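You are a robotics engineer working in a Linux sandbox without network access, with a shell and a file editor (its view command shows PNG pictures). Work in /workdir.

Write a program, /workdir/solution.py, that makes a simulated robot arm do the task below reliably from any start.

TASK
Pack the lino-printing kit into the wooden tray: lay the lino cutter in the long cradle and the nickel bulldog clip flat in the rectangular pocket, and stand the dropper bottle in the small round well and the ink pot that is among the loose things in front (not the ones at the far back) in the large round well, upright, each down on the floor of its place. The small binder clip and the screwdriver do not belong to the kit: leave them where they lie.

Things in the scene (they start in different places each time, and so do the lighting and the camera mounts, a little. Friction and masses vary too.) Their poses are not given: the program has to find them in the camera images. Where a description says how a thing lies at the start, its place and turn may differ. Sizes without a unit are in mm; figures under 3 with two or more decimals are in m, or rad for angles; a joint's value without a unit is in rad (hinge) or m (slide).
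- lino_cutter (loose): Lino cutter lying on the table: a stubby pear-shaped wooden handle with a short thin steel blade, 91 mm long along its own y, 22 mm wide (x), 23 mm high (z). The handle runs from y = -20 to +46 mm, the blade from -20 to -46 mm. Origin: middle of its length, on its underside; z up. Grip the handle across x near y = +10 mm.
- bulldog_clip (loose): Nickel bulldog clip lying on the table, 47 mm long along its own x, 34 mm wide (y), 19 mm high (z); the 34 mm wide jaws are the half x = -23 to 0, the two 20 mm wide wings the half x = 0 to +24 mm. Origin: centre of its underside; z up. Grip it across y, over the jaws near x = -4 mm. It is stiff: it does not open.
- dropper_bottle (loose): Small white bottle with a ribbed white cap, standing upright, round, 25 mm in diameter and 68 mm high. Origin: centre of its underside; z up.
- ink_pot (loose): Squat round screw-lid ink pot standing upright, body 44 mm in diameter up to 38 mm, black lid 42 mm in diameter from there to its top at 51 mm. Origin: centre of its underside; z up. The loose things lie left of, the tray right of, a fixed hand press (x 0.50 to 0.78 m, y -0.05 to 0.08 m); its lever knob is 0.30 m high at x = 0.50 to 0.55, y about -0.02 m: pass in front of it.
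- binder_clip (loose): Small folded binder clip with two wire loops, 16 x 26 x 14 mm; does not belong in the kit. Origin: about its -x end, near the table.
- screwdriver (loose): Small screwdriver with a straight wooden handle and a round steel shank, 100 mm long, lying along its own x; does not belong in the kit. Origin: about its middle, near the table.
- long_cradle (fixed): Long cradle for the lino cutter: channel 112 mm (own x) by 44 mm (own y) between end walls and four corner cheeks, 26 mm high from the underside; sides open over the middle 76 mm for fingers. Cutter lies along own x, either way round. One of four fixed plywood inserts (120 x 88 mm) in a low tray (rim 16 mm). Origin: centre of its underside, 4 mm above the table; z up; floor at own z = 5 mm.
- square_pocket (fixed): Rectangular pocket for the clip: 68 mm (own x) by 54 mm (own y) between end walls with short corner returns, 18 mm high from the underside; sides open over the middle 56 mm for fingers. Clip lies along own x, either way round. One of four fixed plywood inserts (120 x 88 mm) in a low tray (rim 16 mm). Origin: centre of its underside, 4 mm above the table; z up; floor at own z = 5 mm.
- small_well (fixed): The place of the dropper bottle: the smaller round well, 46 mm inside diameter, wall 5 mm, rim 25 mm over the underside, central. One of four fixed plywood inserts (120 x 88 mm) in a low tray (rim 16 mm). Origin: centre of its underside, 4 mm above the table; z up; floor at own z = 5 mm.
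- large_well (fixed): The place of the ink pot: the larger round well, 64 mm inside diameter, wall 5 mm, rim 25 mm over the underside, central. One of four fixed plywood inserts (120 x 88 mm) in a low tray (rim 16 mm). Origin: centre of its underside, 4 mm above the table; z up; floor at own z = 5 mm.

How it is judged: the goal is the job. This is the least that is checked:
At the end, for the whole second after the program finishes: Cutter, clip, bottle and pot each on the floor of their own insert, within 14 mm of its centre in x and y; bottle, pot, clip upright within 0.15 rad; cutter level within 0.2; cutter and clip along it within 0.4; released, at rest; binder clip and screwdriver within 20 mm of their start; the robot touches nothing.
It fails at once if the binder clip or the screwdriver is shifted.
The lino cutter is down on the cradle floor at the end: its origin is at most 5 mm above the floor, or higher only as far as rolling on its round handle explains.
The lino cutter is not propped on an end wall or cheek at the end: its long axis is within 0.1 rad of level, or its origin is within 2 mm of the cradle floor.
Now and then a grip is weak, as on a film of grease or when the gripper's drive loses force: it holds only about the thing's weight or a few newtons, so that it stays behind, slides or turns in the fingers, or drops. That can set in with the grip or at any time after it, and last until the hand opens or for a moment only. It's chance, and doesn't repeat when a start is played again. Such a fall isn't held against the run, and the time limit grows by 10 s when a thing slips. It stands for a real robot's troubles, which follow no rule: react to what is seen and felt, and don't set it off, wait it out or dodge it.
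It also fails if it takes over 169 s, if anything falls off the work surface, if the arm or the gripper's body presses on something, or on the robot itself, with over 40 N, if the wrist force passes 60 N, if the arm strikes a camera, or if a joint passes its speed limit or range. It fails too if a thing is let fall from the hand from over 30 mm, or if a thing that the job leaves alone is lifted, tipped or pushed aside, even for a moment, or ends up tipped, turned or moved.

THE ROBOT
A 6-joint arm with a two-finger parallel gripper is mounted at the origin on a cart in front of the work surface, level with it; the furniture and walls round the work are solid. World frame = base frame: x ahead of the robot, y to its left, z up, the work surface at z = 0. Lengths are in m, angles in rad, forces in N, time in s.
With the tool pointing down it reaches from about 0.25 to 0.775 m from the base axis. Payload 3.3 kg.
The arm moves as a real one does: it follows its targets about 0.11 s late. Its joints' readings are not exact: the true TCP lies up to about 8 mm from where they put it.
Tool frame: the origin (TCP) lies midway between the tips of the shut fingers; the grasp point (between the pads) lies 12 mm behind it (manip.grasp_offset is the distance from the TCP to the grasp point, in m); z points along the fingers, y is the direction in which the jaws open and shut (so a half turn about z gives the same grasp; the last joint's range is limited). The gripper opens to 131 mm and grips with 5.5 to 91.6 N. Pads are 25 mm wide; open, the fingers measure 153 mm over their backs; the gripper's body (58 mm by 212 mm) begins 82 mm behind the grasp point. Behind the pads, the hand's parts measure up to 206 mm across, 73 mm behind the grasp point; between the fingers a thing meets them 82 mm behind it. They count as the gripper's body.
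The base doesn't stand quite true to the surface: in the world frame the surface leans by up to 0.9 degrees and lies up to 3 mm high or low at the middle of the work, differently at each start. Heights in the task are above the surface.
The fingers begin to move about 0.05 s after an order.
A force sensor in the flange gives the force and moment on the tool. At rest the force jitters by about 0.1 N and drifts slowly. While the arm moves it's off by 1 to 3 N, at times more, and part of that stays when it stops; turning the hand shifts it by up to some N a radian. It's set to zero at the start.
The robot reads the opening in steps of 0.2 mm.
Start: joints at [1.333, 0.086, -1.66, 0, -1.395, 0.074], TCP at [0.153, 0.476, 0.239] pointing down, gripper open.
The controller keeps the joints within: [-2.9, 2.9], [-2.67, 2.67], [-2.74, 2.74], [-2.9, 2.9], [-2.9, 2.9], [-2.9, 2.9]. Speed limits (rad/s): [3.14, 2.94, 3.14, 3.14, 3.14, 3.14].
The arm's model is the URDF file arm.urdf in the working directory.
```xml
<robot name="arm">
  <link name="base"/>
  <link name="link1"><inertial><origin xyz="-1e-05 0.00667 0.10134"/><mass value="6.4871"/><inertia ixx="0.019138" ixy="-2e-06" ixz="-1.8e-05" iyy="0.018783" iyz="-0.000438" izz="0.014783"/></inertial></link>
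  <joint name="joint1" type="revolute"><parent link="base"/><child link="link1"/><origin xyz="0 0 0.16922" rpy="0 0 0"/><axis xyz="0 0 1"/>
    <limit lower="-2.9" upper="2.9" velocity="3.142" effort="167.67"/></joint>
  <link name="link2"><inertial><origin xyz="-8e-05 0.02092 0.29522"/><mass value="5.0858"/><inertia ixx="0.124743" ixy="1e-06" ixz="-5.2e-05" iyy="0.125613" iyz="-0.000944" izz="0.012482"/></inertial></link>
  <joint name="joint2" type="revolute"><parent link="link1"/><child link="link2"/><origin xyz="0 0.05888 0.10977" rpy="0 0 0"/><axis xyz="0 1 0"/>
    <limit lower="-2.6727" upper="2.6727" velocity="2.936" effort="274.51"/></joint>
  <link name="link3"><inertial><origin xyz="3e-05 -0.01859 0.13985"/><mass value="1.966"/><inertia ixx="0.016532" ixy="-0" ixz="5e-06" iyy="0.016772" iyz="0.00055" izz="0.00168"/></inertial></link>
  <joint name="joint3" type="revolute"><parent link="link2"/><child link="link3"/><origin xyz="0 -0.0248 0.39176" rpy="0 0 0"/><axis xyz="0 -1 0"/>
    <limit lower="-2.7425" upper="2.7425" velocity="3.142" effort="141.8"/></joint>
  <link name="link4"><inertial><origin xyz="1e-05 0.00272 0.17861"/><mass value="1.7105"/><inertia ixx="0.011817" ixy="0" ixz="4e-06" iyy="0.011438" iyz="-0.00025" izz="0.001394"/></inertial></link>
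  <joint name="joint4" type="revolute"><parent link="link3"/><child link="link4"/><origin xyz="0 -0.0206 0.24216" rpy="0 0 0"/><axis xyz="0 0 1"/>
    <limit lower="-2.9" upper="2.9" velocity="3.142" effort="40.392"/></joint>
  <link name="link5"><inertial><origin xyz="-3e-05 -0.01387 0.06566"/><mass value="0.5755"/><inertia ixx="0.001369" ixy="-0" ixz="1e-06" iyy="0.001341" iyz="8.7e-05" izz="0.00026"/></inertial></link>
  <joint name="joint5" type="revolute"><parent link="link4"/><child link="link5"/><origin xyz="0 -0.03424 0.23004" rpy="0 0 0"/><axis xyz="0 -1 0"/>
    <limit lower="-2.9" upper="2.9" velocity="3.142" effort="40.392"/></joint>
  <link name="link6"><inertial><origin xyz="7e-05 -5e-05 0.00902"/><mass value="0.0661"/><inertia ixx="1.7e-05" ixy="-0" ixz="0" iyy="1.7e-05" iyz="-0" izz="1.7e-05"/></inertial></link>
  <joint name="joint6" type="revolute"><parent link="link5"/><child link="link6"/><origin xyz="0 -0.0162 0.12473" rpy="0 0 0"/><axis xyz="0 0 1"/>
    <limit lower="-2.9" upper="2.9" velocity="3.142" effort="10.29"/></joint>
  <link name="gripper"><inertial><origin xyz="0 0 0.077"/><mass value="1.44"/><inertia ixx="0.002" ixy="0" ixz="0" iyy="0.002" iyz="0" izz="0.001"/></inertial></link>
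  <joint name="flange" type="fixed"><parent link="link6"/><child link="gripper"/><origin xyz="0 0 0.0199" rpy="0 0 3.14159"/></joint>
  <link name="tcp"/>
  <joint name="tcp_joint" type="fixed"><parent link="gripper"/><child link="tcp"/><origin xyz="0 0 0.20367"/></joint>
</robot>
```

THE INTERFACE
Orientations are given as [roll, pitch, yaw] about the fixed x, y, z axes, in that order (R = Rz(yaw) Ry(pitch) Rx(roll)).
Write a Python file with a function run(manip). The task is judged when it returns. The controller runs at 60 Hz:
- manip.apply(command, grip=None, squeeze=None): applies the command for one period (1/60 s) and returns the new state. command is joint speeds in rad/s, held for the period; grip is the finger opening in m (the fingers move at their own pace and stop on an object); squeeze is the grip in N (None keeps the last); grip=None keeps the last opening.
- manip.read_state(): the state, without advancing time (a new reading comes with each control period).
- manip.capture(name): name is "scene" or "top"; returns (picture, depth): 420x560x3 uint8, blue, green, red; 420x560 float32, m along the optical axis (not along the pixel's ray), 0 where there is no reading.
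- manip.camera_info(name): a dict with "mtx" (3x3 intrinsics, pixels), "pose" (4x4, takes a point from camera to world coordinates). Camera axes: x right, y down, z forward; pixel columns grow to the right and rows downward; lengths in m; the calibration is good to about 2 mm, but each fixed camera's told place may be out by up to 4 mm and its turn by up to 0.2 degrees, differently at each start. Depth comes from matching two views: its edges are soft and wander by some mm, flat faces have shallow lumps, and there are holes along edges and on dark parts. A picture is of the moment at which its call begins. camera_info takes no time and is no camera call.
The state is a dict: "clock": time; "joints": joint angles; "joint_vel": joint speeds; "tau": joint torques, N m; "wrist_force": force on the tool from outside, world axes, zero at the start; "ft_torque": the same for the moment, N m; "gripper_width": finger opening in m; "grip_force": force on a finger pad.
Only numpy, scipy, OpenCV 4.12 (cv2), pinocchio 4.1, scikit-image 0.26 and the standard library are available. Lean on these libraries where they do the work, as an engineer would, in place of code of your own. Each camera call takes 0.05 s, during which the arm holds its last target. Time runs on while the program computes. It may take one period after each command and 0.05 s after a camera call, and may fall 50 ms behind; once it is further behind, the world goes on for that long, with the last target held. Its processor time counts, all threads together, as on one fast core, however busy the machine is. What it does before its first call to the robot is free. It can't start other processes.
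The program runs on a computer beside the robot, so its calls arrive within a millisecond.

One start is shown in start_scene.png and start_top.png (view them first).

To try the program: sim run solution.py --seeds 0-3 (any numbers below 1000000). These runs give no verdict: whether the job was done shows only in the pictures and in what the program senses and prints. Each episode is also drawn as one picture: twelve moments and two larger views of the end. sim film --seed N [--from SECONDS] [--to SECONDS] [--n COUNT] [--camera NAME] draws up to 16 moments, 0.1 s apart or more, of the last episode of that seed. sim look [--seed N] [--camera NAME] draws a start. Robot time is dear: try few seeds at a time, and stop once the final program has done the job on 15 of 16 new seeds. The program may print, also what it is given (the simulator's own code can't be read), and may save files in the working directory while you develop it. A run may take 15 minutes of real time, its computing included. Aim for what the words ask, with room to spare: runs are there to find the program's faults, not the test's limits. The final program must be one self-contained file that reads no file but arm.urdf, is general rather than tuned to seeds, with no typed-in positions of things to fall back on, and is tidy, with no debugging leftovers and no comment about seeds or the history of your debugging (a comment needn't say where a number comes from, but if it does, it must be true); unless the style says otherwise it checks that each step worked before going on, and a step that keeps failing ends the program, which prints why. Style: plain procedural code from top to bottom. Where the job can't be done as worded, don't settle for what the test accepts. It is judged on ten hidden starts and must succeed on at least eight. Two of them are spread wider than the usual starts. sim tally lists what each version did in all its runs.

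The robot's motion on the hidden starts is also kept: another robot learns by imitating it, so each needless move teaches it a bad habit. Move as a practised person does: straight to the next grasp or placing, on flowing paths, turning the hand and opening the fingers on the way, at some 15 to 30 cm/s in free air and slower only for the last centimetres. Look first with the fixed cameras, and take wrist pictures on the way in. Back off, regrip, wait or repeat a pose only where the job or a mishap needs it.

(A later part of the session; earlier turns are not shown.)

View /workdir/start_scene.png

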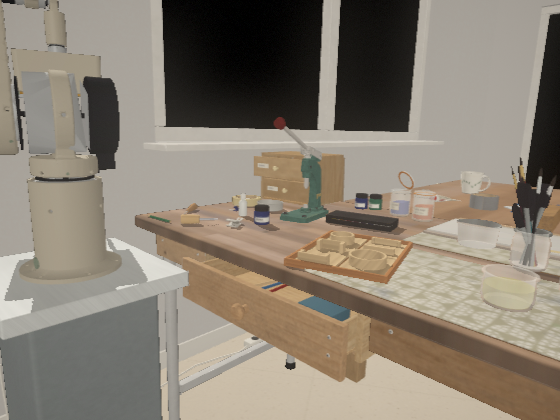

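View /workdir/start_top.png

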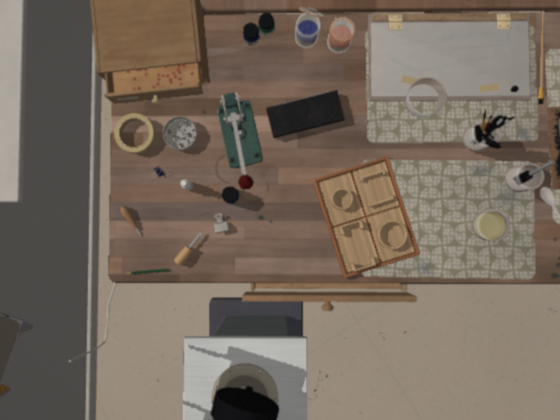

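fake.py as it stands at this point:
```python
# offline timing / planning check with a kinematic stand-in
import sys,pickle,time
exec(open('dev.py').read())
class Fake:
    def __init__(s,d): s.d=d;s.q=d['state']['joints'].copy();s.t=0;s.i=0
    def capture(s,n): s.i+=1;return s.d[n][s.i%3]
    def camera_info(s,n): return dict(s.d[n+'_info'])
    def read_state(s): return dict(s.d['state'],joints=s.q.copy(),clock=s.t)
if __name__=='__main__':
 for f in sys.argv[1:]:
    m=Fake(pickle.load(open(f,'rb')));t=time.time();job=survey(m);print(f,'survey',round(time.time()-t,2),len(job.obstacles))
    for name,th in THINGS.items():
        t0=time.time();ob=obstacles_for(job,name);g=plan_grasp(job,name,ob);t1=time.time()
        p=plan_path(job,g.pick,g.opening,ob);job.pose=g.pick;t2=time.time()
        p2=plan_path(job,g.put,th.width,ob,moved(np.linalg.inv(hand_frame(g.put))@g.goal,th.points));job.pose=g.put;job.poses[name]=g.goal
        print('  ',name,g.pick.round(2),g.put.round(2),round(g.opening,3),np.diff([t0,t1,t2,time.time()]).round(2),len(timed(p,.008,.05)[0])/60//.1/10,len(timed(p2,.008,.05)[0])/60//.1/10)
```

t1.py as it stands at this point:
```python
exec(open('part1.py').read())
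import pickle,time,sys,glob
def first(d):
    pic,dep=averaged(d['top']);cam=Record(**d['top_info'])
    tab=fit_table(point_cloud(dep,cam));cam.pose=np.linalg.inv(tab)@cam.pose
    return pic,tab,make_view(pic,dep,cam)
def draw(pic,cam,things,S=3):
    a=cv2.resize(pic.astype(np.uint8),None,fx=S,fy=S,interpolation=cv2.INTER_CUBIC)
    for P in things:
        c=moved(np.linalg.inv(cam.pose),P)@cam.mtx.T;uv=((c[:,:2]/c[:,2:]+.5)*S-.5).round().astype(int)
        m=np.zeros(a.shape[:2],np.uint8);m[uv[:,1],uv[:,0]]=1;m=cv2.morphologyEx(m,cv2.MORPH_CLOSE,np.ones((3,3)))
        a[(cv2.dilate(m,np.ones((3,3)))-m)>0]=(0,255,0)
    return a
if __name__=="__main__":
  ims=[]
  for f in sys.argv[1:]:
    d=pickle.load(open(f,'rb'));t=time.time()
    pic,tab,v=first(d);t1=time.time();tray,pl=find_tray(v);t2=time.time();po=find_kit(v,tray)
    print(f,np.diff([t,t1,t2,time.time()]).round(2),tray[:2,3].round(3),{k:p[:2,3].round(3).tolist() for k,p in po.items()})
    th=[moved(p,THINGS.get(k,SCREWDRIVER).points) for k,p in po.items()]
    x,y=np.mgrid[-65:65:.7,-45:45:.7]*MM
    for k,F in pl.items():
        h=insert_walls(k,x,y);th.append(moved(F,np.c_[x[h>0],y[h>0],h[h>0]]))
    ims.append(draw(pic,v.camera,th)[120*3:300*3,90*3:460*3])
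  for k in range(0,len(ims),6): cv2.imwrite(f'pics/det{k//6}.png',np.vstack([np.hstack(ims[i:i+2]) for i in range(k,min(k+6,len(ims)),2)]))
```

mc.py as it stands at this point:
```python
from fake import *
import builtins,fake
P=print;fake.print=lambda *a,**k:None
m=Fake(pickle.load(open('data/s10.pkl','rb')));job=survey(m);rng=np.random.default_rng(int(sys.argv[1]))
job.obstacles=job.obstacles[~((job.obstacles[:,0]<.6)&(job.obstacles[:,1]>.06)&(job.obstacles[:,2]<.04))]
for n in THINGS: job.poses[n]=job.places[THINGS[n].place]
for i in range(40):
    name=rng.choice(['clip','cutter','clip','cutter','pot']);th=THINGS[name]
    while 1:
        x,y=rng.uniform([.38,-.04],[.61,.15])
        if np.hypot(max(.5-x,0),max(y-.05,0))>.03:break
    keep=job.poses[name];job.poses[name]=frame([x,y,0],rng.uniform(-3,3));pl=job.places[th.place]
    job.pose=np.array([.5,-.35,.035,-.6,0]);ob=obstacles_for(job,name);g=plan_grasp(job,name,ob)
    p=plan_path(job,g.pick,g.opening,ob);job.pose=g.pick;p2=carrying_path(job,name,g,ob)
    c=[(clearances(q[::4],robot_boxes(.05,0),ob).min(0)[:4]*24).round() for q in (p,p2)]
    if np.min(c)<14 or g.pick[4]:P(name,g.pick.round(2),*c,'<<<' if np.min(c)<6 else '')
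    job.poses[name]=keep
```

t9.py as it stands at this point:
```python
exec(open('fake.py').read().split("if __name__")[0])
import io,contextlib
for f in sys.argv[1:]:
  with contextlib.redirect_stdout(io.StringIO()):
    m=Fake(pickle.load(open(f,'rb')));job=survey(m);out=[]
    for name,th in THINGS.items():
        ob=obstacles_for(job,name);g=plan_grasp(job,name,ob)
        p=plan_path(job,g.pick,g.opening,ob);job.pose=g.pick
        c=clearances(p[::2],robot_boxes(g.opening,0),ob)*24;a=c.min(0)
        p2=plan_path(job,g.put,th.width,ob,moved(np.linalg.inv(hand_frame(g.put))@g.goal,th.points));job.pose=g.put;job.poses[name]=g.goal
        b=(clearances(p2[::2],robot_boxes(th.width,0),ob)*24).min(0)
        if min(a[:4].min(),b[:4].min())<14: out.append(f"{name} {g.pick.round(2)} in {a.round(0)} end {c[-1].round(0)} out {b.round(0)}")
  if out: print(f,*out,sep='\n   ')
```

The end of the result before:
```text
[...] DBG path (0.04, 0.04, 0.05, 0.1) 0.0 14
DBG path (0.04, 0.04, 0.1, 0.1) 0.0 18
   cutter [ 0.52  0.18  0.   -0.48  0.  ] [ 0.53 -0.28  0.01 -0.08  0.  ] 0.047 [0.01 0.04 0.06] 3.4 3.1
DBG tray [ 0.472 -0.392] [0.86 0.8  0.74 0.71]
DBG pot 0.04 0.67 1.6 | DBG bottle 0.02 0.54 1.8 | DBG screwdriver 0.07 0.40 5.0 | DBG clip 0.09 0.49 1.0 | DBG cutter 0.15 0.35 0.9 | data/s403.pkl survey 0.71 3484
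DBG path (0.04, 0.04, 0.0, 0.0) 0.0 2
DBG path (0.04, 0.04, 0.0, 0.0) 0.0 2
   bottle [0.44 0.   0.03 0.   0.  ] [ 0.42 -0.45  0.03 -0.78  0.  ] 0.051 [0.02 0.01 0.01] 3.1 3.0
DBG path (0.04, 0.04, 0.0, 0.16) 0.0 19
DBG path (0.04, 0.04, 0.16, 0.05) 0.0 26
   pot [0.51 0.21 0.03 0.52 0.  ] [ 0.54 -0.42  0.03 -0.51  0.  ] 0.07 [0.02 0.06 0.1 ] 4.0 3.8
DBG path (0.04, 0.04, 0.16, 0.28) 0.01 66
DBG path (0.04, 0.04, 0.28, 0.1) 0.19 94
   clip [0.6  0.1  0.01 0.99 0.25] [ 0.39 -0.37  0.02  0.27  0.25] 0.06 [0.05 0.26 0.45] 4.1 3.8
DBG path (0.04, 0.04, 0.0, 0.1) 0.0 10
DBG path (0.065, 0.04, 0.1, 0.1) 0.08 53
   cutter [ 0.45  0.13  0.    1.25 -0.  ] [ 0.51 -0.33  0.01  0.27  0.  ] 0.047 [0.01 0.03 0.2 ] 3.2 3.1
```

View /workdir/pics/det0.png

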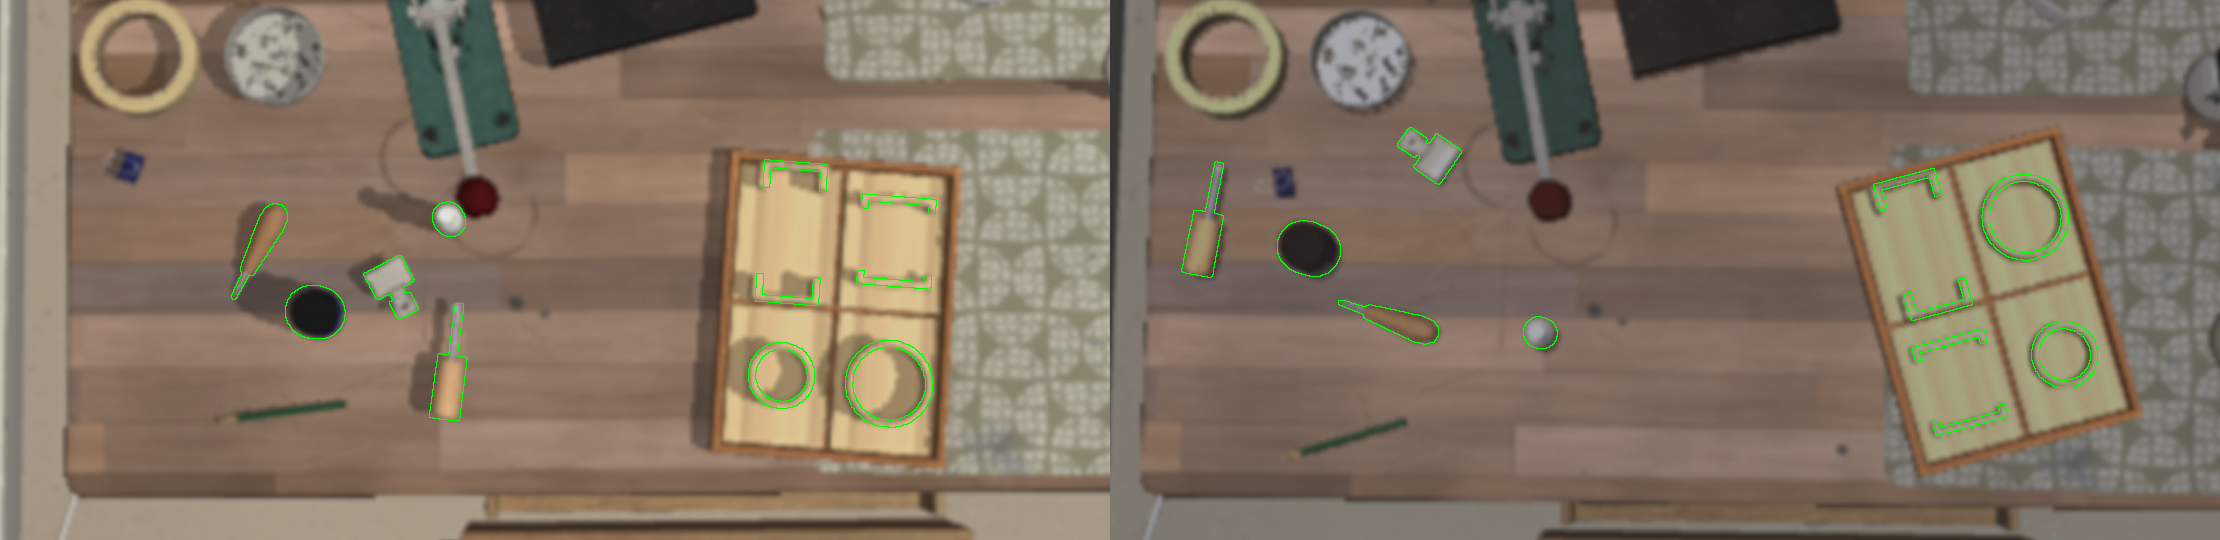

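```bash
cd /workdir && export OMP_NUM_THREADS=1
cat > mc.py <<'E'
from fake import *
import builtins,fake
P=print;fake.print=lambda *a,**k:None
m=Fake(pickle.load(open('data/s10.pkl','rb')));job=survey(m);rng=np.random.default_rng(int(sys.argv[1]))
job.obstacles=job.obstacles[~((job.obstacles[:,0]<.6)&(job.obstacles[:,1]>.06)&(job.obstacles[:,2]<.04))]
for n in THINGS: job.poses[n]=job.places[THINGS[n].place]
bad=0
for i in range(40):
    name=rng.choice(['clip','cutter','bottle','pot']);th=THINGS[name]
    while 1:
        x,y=rng.uniform([.44,-.05],[.62,.16])
        if x<.55 or y>.09:break
    keep=job.poses[name];job.poses[name]=frame([x,y,0],rng.uniform(-3,3));pl=job.places[th.place]
    job.pose=np.array([.5,-.35,.035,-.6,0]);ob=obstacles_for(job,name);t=time.time();g=plan_grasp(job,name,ob);t=time.time()-t
    p=plan_path(job,g.pick,g.opening,ob);job.pose=g.pick;p2=carrying_path(job,name,g,ob)
    c=[(clearances(q[::4],robot_boxes(.05,0),ob).min(0)[:4]*24).round() for q in (p,p2)]
    q=job.joints.copy();q=np.array([-.6,.3,-1.8,0,-1.05,0.]);q=joints_for(job,p[0],q,20);Q=[]
    for s in np.vstack([p,p2]): q=joints_for(job,s,q,2);Q.append(q)
    Q=np.array(Q);jump=abs(np.diff(Q,axis=0)).max()
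    if np.min(c)<10 or abs(Q).max()>2.7 or jump>.08 or t>.5:P(name,g.pick.round(2),*c,round(t,2),abs(Q).max().round(2),jump.round(2),'<<<' if np.min(c)<5 else '')
    job.poses[name]=keep
E
for s in 1 2 3 4; do python3 mc.py $s > mc$s.log 2>&1 & done
cat > occ.py <<'E'
exec(open('t1.py').read().split('if __name__')[0])
P=print;print=lambda *a,**k:None
rng=np.random.default_rng(0);res=[]
for f in sorted(glob.glob('data/g_*'))[:16]:
    d=pickle.load(open(f,'rb'));pic,tab,v=first(d);tray,_=find_tray(v);po=find_kit(v,tray);cam=v.camera
    dep=averaged(d['top'])[1];px=lambda p:(lambda c:c[:2]/c[2])(cam.mtx@moved(np.linalg.inv(cam.pose),p))
    k=px(np.array([.525,-.015,.29]));m=(v.height>.25)&(np.hypot(*(np.indices(dep.shape)[::-1]-k[:,None,None]))<25);r,c=np.nonzero(m);k=np.array([c.mean(),r.mean()])
    m=np.hypot(*(np.indices(dep.shape)[::-1]-k[:,None,None]))<12;m&=v.height>.004;r,c=np.nonzero(m)
    for name in THINGS:
        dist=rng.uniform(.015,.04);a=rng.uniform(0,6.3);o=px(po[name][:3,3]+[dist*np.cos(a),dist*np.sin(a),.03]);dc,dr=np.rint(o-k).astype(int)
        p2,d2=pic.copy(),dep.copy();p2[r+dr,c+dc]=np.where((v.height[r,c]>.2)[:,None]&(warmth(pic)[r,c]>.6)[:,None],pic[r,c],p2[r+dr,c+dc]);d2[r+dr,c+dc]=np.minimum(dep[r,c],dep[r+dr,c+dc])
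        try:
            q=find_kit(make_view(p2,d2,cam),tray);e=np.linalg.norm(q[name][:3,3]-po[name][:3,3])*1e3;t=0 if THINGS[name].round else abs(wrapped(np.arctan2(q[name][1,0],q[name][0,0])-np.arctan2(po[name][1,0],po[name][0,0])))
            res.append((name,round(dist*1e3),round(float(e),1),round(float(t),2)))
        except RuntimeError as x: res.append((name,round(dist*1e3),'none'))
for n in THINGS: P(n,[r[1:] for r in sorted(res,key=lambda r:r[1]) if r[0]==n])
E
python3 occ.py; wait; cat mc?.log;  python3 t1.py data/g_*.pkl data/s*.pkl | grep -o "DBG [a-z]* [0-9.]* " | sort | awk '{m[$2]=$3} END{for(k in m)print k,m[k]}'; python3 t9.py data/g_*.pkl data/s*.pkl
```

```text
bottle [(17, 222.4, 0.0), (18, 1.4, 0.0), (18, 0.3, 0.0), (19, 275.1, 0.0), (22, 1.1, 0.0), (22, 222.5, 0.0), (24, 0.8, 0.0), (26, 0.8, 0.0), (26, 1.6, 0.0), (29, 0.6, 0.0), (29, 0.6, 0.0), (30, 0.1, 0.0), (31, 0.6, 0.0), (33, 0.3, 0.0), (34, 0.3, 0.0), (37, 0.9, 0.0)]
pot [(16, 365.7, 0.0), (20, 0.6, 0.0), (21, 0.3, 0.0), (22, 1.1, 0.0), (26, 0.4, 0.0), (27, 0.3, 0.0), (28, 0.5, 0.0), (28, 0.1, 0.0), (30, 0.3, 0.0), (34, 0.4, 0.0), (35, 1.4, 0.0), (35, 0.3, 0.0), (37, 0.8, 0.0), (38, 0.1, 0.0), (39, 0.1, 0.0), (40, 0.5, 0.0)]
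clip [(15, 163.4, 1.74), (16, 0.6, 0.01), (16, 171.5, 0.33), (21, 0.5, 0.02), (24, 0.6, 0.03), (25, 0.6, 0.04), (25, 0.5, 0.02), (25, 0.5, 0.03), (27, 0.5, 0.02), (27, 0.3, 0.01), (31, 0.4, 0.01), (32, 0.3, 0.0), (35, 0.3, 0.02), (36, 0.2, 0.02), (37, 0.4, 0.0), (38, 0.2, 0.01)]
cutter [(17, 525.8, 0.86), (21, 2.9, 0.05), (23, 1.6, 0.02), (30, 23.9, 3.04), (30, 1.2, 0.01), (31, 'none'), (32, 1.0, 0.02), (32, 1.7, 0.0), (33, 0.1, 0.01), (33, 1.3, 0.0), (35, 0.6, 0.01), (36, 2.1, 0.02), (37, 2.0, 0.01), (38, 2.0, 0.01), (39, 1.4, 0.02), (40, 0.1, 0.01)]
bottle [ 0.54 -0.04  0.03  1.05 -0.25] [24. 24. 24. 22.] [24. 24. 24. 24.] 0.54 1.96 0.02 
bottle [ 0.52 -0.02  0.03  1.05 -0.4 ] [24. 24. 24. 24.] [24. 24. 24. 24.] 0.82 1.92 0.02 
bottle [ 0.53 -0.01  0.03  1.05 -0.4 ] [24. 24. 24. 20.] [24. 24. 24. 24.] 0.7 2.07 0.02 
pot [ 0.53 -0.02  0.03  1.05 -0.4 ] [24. 24. 24. 24.] [24. 24. 24. 24.] 0.56 1.94 0.02 
bottle [ 0.53 -0.    0.03  1.05 -0.4 ] [24. 24. 24. 17.] [24. 24. 24. 21.] 0.84 2.06 0.02 
pot [ 0.52  0.01  0.03 -0.79 -0.25] [24. 24. 24. 24.] [24. 24. 24. 24.] 0.51 2.26 0.01 
pot [ 0.53 -0.02  0.03  1.05 -0.4 ] [24. 24. 24. 24.] [24. 24. 24. 24.] 0.65 1.91 0.02 
pot [ 0.51  0.02  0.03  0.   -0.25] [24. 24. 24. 22.] [24. 24. 24. 24.] 0.57 2.18 0.01 
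bottle [ 0.53 -0.03  0.03  1.05 -0.4 ] [24. 24. 24. 24.] [24. 24. 24. 24.] 0.86 1.9 0.02 
clip 0.19
cutter 0.22
pot 0.06
screwdriver 0.14
bottle 0.19
data/g_1799221700676279946.pkl
   bottle [0.45 0.09 0.03 0.   0.  ] in [24. 24. 24.  9. 23. 24.] end [24. 24. 24. 24. 23. 24.] out [24. 24. 24. 24.  8.  8.]
data/g_1799221717847029572.pkl
   clip [ 0.46  0.1   0.    0.46 -0.  ] in [24. 24. 24. 13.  0.  0.] end [24. 24. 24. 24. 24. 24.] out [24. 24. 24. 13. 12. 12.]
data/g_1799221735605814515.pkl
   bottle [0.52 0.2  0.03 0.52 0.  ] in [24. 24. 24. 10. 24. 24.] end [24. 24. 24. 24. 24. 24.] out [24. 24. 24. 24.  8.  8.]
data/s212.pkl
   cutter [ 0.44  0.01  0.01  1.31 -0.25] in [24. 24. 24.  9.  0.  0.] end [24. 24. 24. 24. 24. 24.] out [24. 24. 24. 10. 10. 10.]
data/s3.pkl
   clip [0.45 0.07 0.   0.39 0.  ] in [24. 24. 24. 17.  0.  0.] end [24. 24. 24. 24. 24. 24.] out [24. 24. 24. 14. 14. 12.]
```

```bash
cd /workdir && export OMP_NUM_THREADS=1
sed -e 's/^P=print;print=.*/P=print;L=[];print=lambda *a,**k:L.append(a[0])/' -e 's/round(float(t),2)))/[l.split()[2] for l in L if l.startswith("DBG "+name)][-1]))/' occ.py > occ2.py; python3 occ2.py
```

```text
bottle [(17, 222.4, '0.43'), (18, 1.4, '0.04'), (18, 0.3, '0.26'), (19, 275.1, '0.46'), (22, 1.1, '0.02'), (22, 222.5, '0.46'), (24, 0.8, '0.21'), (26, 0.8, '0.05'), (26, 1.6, '0.22'), (29, 0.6, '0.11'), (29, 0.6, '0.03'), (30, 0.1, '0.08'), (31, 0.6, '0.02'), (33, 0.3, '0.06'), (34, 0.3, '0.12'), (37, 0.9, '0.06')]
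pot [(16, 365.7, '0.36'), (20, 0.6, '0.15'), (21, 0.3, '0.27'), (22, 1.1, '0.18'), (26, 0.4, '0.04'), (27, 0.3, '0.03'), (28, 0.5, '0.02'), (28, 0.1, '0.02'), (30, 0.3, '0.02'), (34, 0.4, '0.03'), (35, 1.4, '0.02'), (35, 0.3, '0.05'), (37, 0.8, '0.02'), (38, 0.1, '0.03'), (39, 0.1, '0.03'), (40, 0.5, '0.03')]
clip [(15, 163.4, '0.20'), (16, 0.6, '0.09'), (16, 171.5, '0.22'), (21, 0.5, '0.05'), (24, 0.6, '0.06'), (25, 0.6, '0.03'), (25, 0.5, '0.04'), (25, 0.5, '0.03'), (27, 0.5, '0.12'), (27, 0.3, '0.04'), (31, 0.4, '0.03'), (32, 0.3, '0.08'), (35, 0.3, '0.03'), (36, 0.2, '0.05'), (37, 0.4, '0.06'), (38, 0.2, '0.06')]
cutter [(17, 525.8, '0.51'), (21, 2.9, '0.37'), (23, 1.6, '0.10'), (30, 23.9, '0.49'), (30, 1.2, '0.06'), (31, 'none'), (32, 1.0, '0.21'), (32, 1.7, '0.07'), (33, 0.1, '0.17'), (33, 1.3, '0.45'), (35, 0.6, '0.17'), (36, 2.1, '0.07'), (37, 2.0, '0.39'), (38, 2.0, '0.21'), (39, 1.4, '0.12'), (40, 0.1, '0.10')]
```

```bash
cd /workdir && export OMP_NUM_THREADS=1
cat > rival.py <<'E'
import sys
exec(open('t1.py').read().split('if __name__')[0].replace('part1.py',sys.argv[1]))
P=print;print=lambda *a,**k:None;R={}
for f in sorted(glob.glob('data/g_*')+glob.glob('data/s?.pkl')):
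    d=pickle.load(open(f,'rb'));pic,tab,v=first(d);tray,_=find_tray(v)
    reach = np.linalg.norm(GRID, axis=2)
    region = (reach > 0.24) & (reach < 0.75) & (GRID[..., 1] > tray[1, 3])&~over_tray(tray, np.dstack([GRID, 0 * reach]), 0.01)
    for name in ("pot", "bottle", "screwdriver", "clip", "cutter"):
        th=THINGS.get(name,SCREWDRIVER);m,p=match_shape(v,v.height,th,region);region&=away_from(GRID,p,th.points,.012)
        m2,p2=match_shape(v,v.height,th,region&(np.linalg.norm(GRID-p[:2,3],axis=2)>.05))
        if p2 is not None:R.setdefault(name,[]).append((round(float(m2-m),2),round(float(m),2),round(float(m2),2),p2[:2,3].round(2).tolist()))
for n in R:P(n,sorted(R[n])[:5])
E
python3 rival.py part1.bak > a.log & python3 rival.py part1.py; wait; cat a.log
```

```text
pot [(0.29, 0.03, 0.32, [0.73, -0.08]), (0.3, 0.03, 0.34, [0.7, -0.09]), (0.31, 0.02, 0.33, [0.69, -0.09]), (0.31, 0.03, 0.34, [0.73, -0.08]), (0.31, 0.04, 0.35, [0.7, -0.09])]
bottle [(0.2, 0.19, 0.38, [0.67, 0.0]), (0.26, 0.08, 0.35, [0.73, 0.05]), (0.3, 0.09, 0.4, [0.55, 0.29]), (0.31, 0.1, 0.41, [0.75, -0.0]), (0.32, 0.08, 0.4, [0.74, -0.01])]
screwdriver [(0.0, 0.11, 0.11, [0.46, 0.25]), (0.02, 0.14, 0.17, [0.46, 0.29]), (0.05, 0.1, 0.15, [0.53, 0.2]), (0.07, 0.09, 0.16, [0.49, 0.24]), (0.08, 0.08, 0.16, [0.51, 0.24])]
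clip [(0.02, 0.19, 0.2, [0.61, 0.02]), (0.04, 0.11, 0.15, [0.75, 0.0]), (0.05, 0.07, 0.12, [0.75, 0.01]), (0.06, 0.1, 0.16, [0.74, 0.01]), (0.06, 0.11, 0.17, [0.74, 0.01])]
cutter [(0.31, 0.18, 0.5, [0.52, -0.24]), (0.32, 0.13, 0.45, [0.35, -0.29]), (0.32, 0.15, 0.47, [0.53, -0.28]), (0.33, 0.16, 0.5, [0.59, -0.31]), (0.33, 0.17, 0.5, [0.62, -0.21])]
pot [(0.29, 0.03, 0.32, [0.73, -0.08]), (0.3, 0.03, 0.34, [0.7, -0.09]), (0.31, 0.02, 0.33, [0.69, -0.09]), (0.31, 0.03, 0.34, [0.73, -0.08]), (0.31, 0.04, 0.35, [0.7, -0.09])]
bottle [(0.3, 0.09, 0.4, [0.55, 0.29]), (0.35, 0.12, 0.46, [0.52, 0.18]), (0.36, 0.09, 0.45, [0.45, 0.1]), (0.4, 0.1, 0.5, [0.47, 0.2]), (0.42, 0.04, 0.46, [0.51, 0.07])]
screwdriver [(0.0, 0.11, 0.11, [0.46, 0.25]), (0.02, 0.14, 0.17, [0.46, 0.29]), (0.05, 0.1, 0.15, [0.53, 0.2]), (0.07, 0.09, 0.16, [0.49, 0.24]), (0.08, 0.08, 0.16, [0.51, 0.24])]
clip [(0.18, 0.19, 0.37, [0.62, -0.04]), (0.21, 0.11, 0.32, [0.67, 0.19]), (0.23, 0.11, 0.34, [0.66, 0.17]), (0.24, 0.1, 0.34, [0.71, 0.16]), (0.25, 0.06, 0.3, [0.67, 0.15])]
cutter [(0.31, 0.18, 0.5, [0.52, -0.24]), (0.32, 0.13, 0.45, [0.35, -0.29]), (0.32, 0.15, 0.47, [0.53, -0.28]), (0.33, 0.16, 0.5, [0.59, -0.31]), (0.33, 0.17, 0.5, [0.62, -0.21])]
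```

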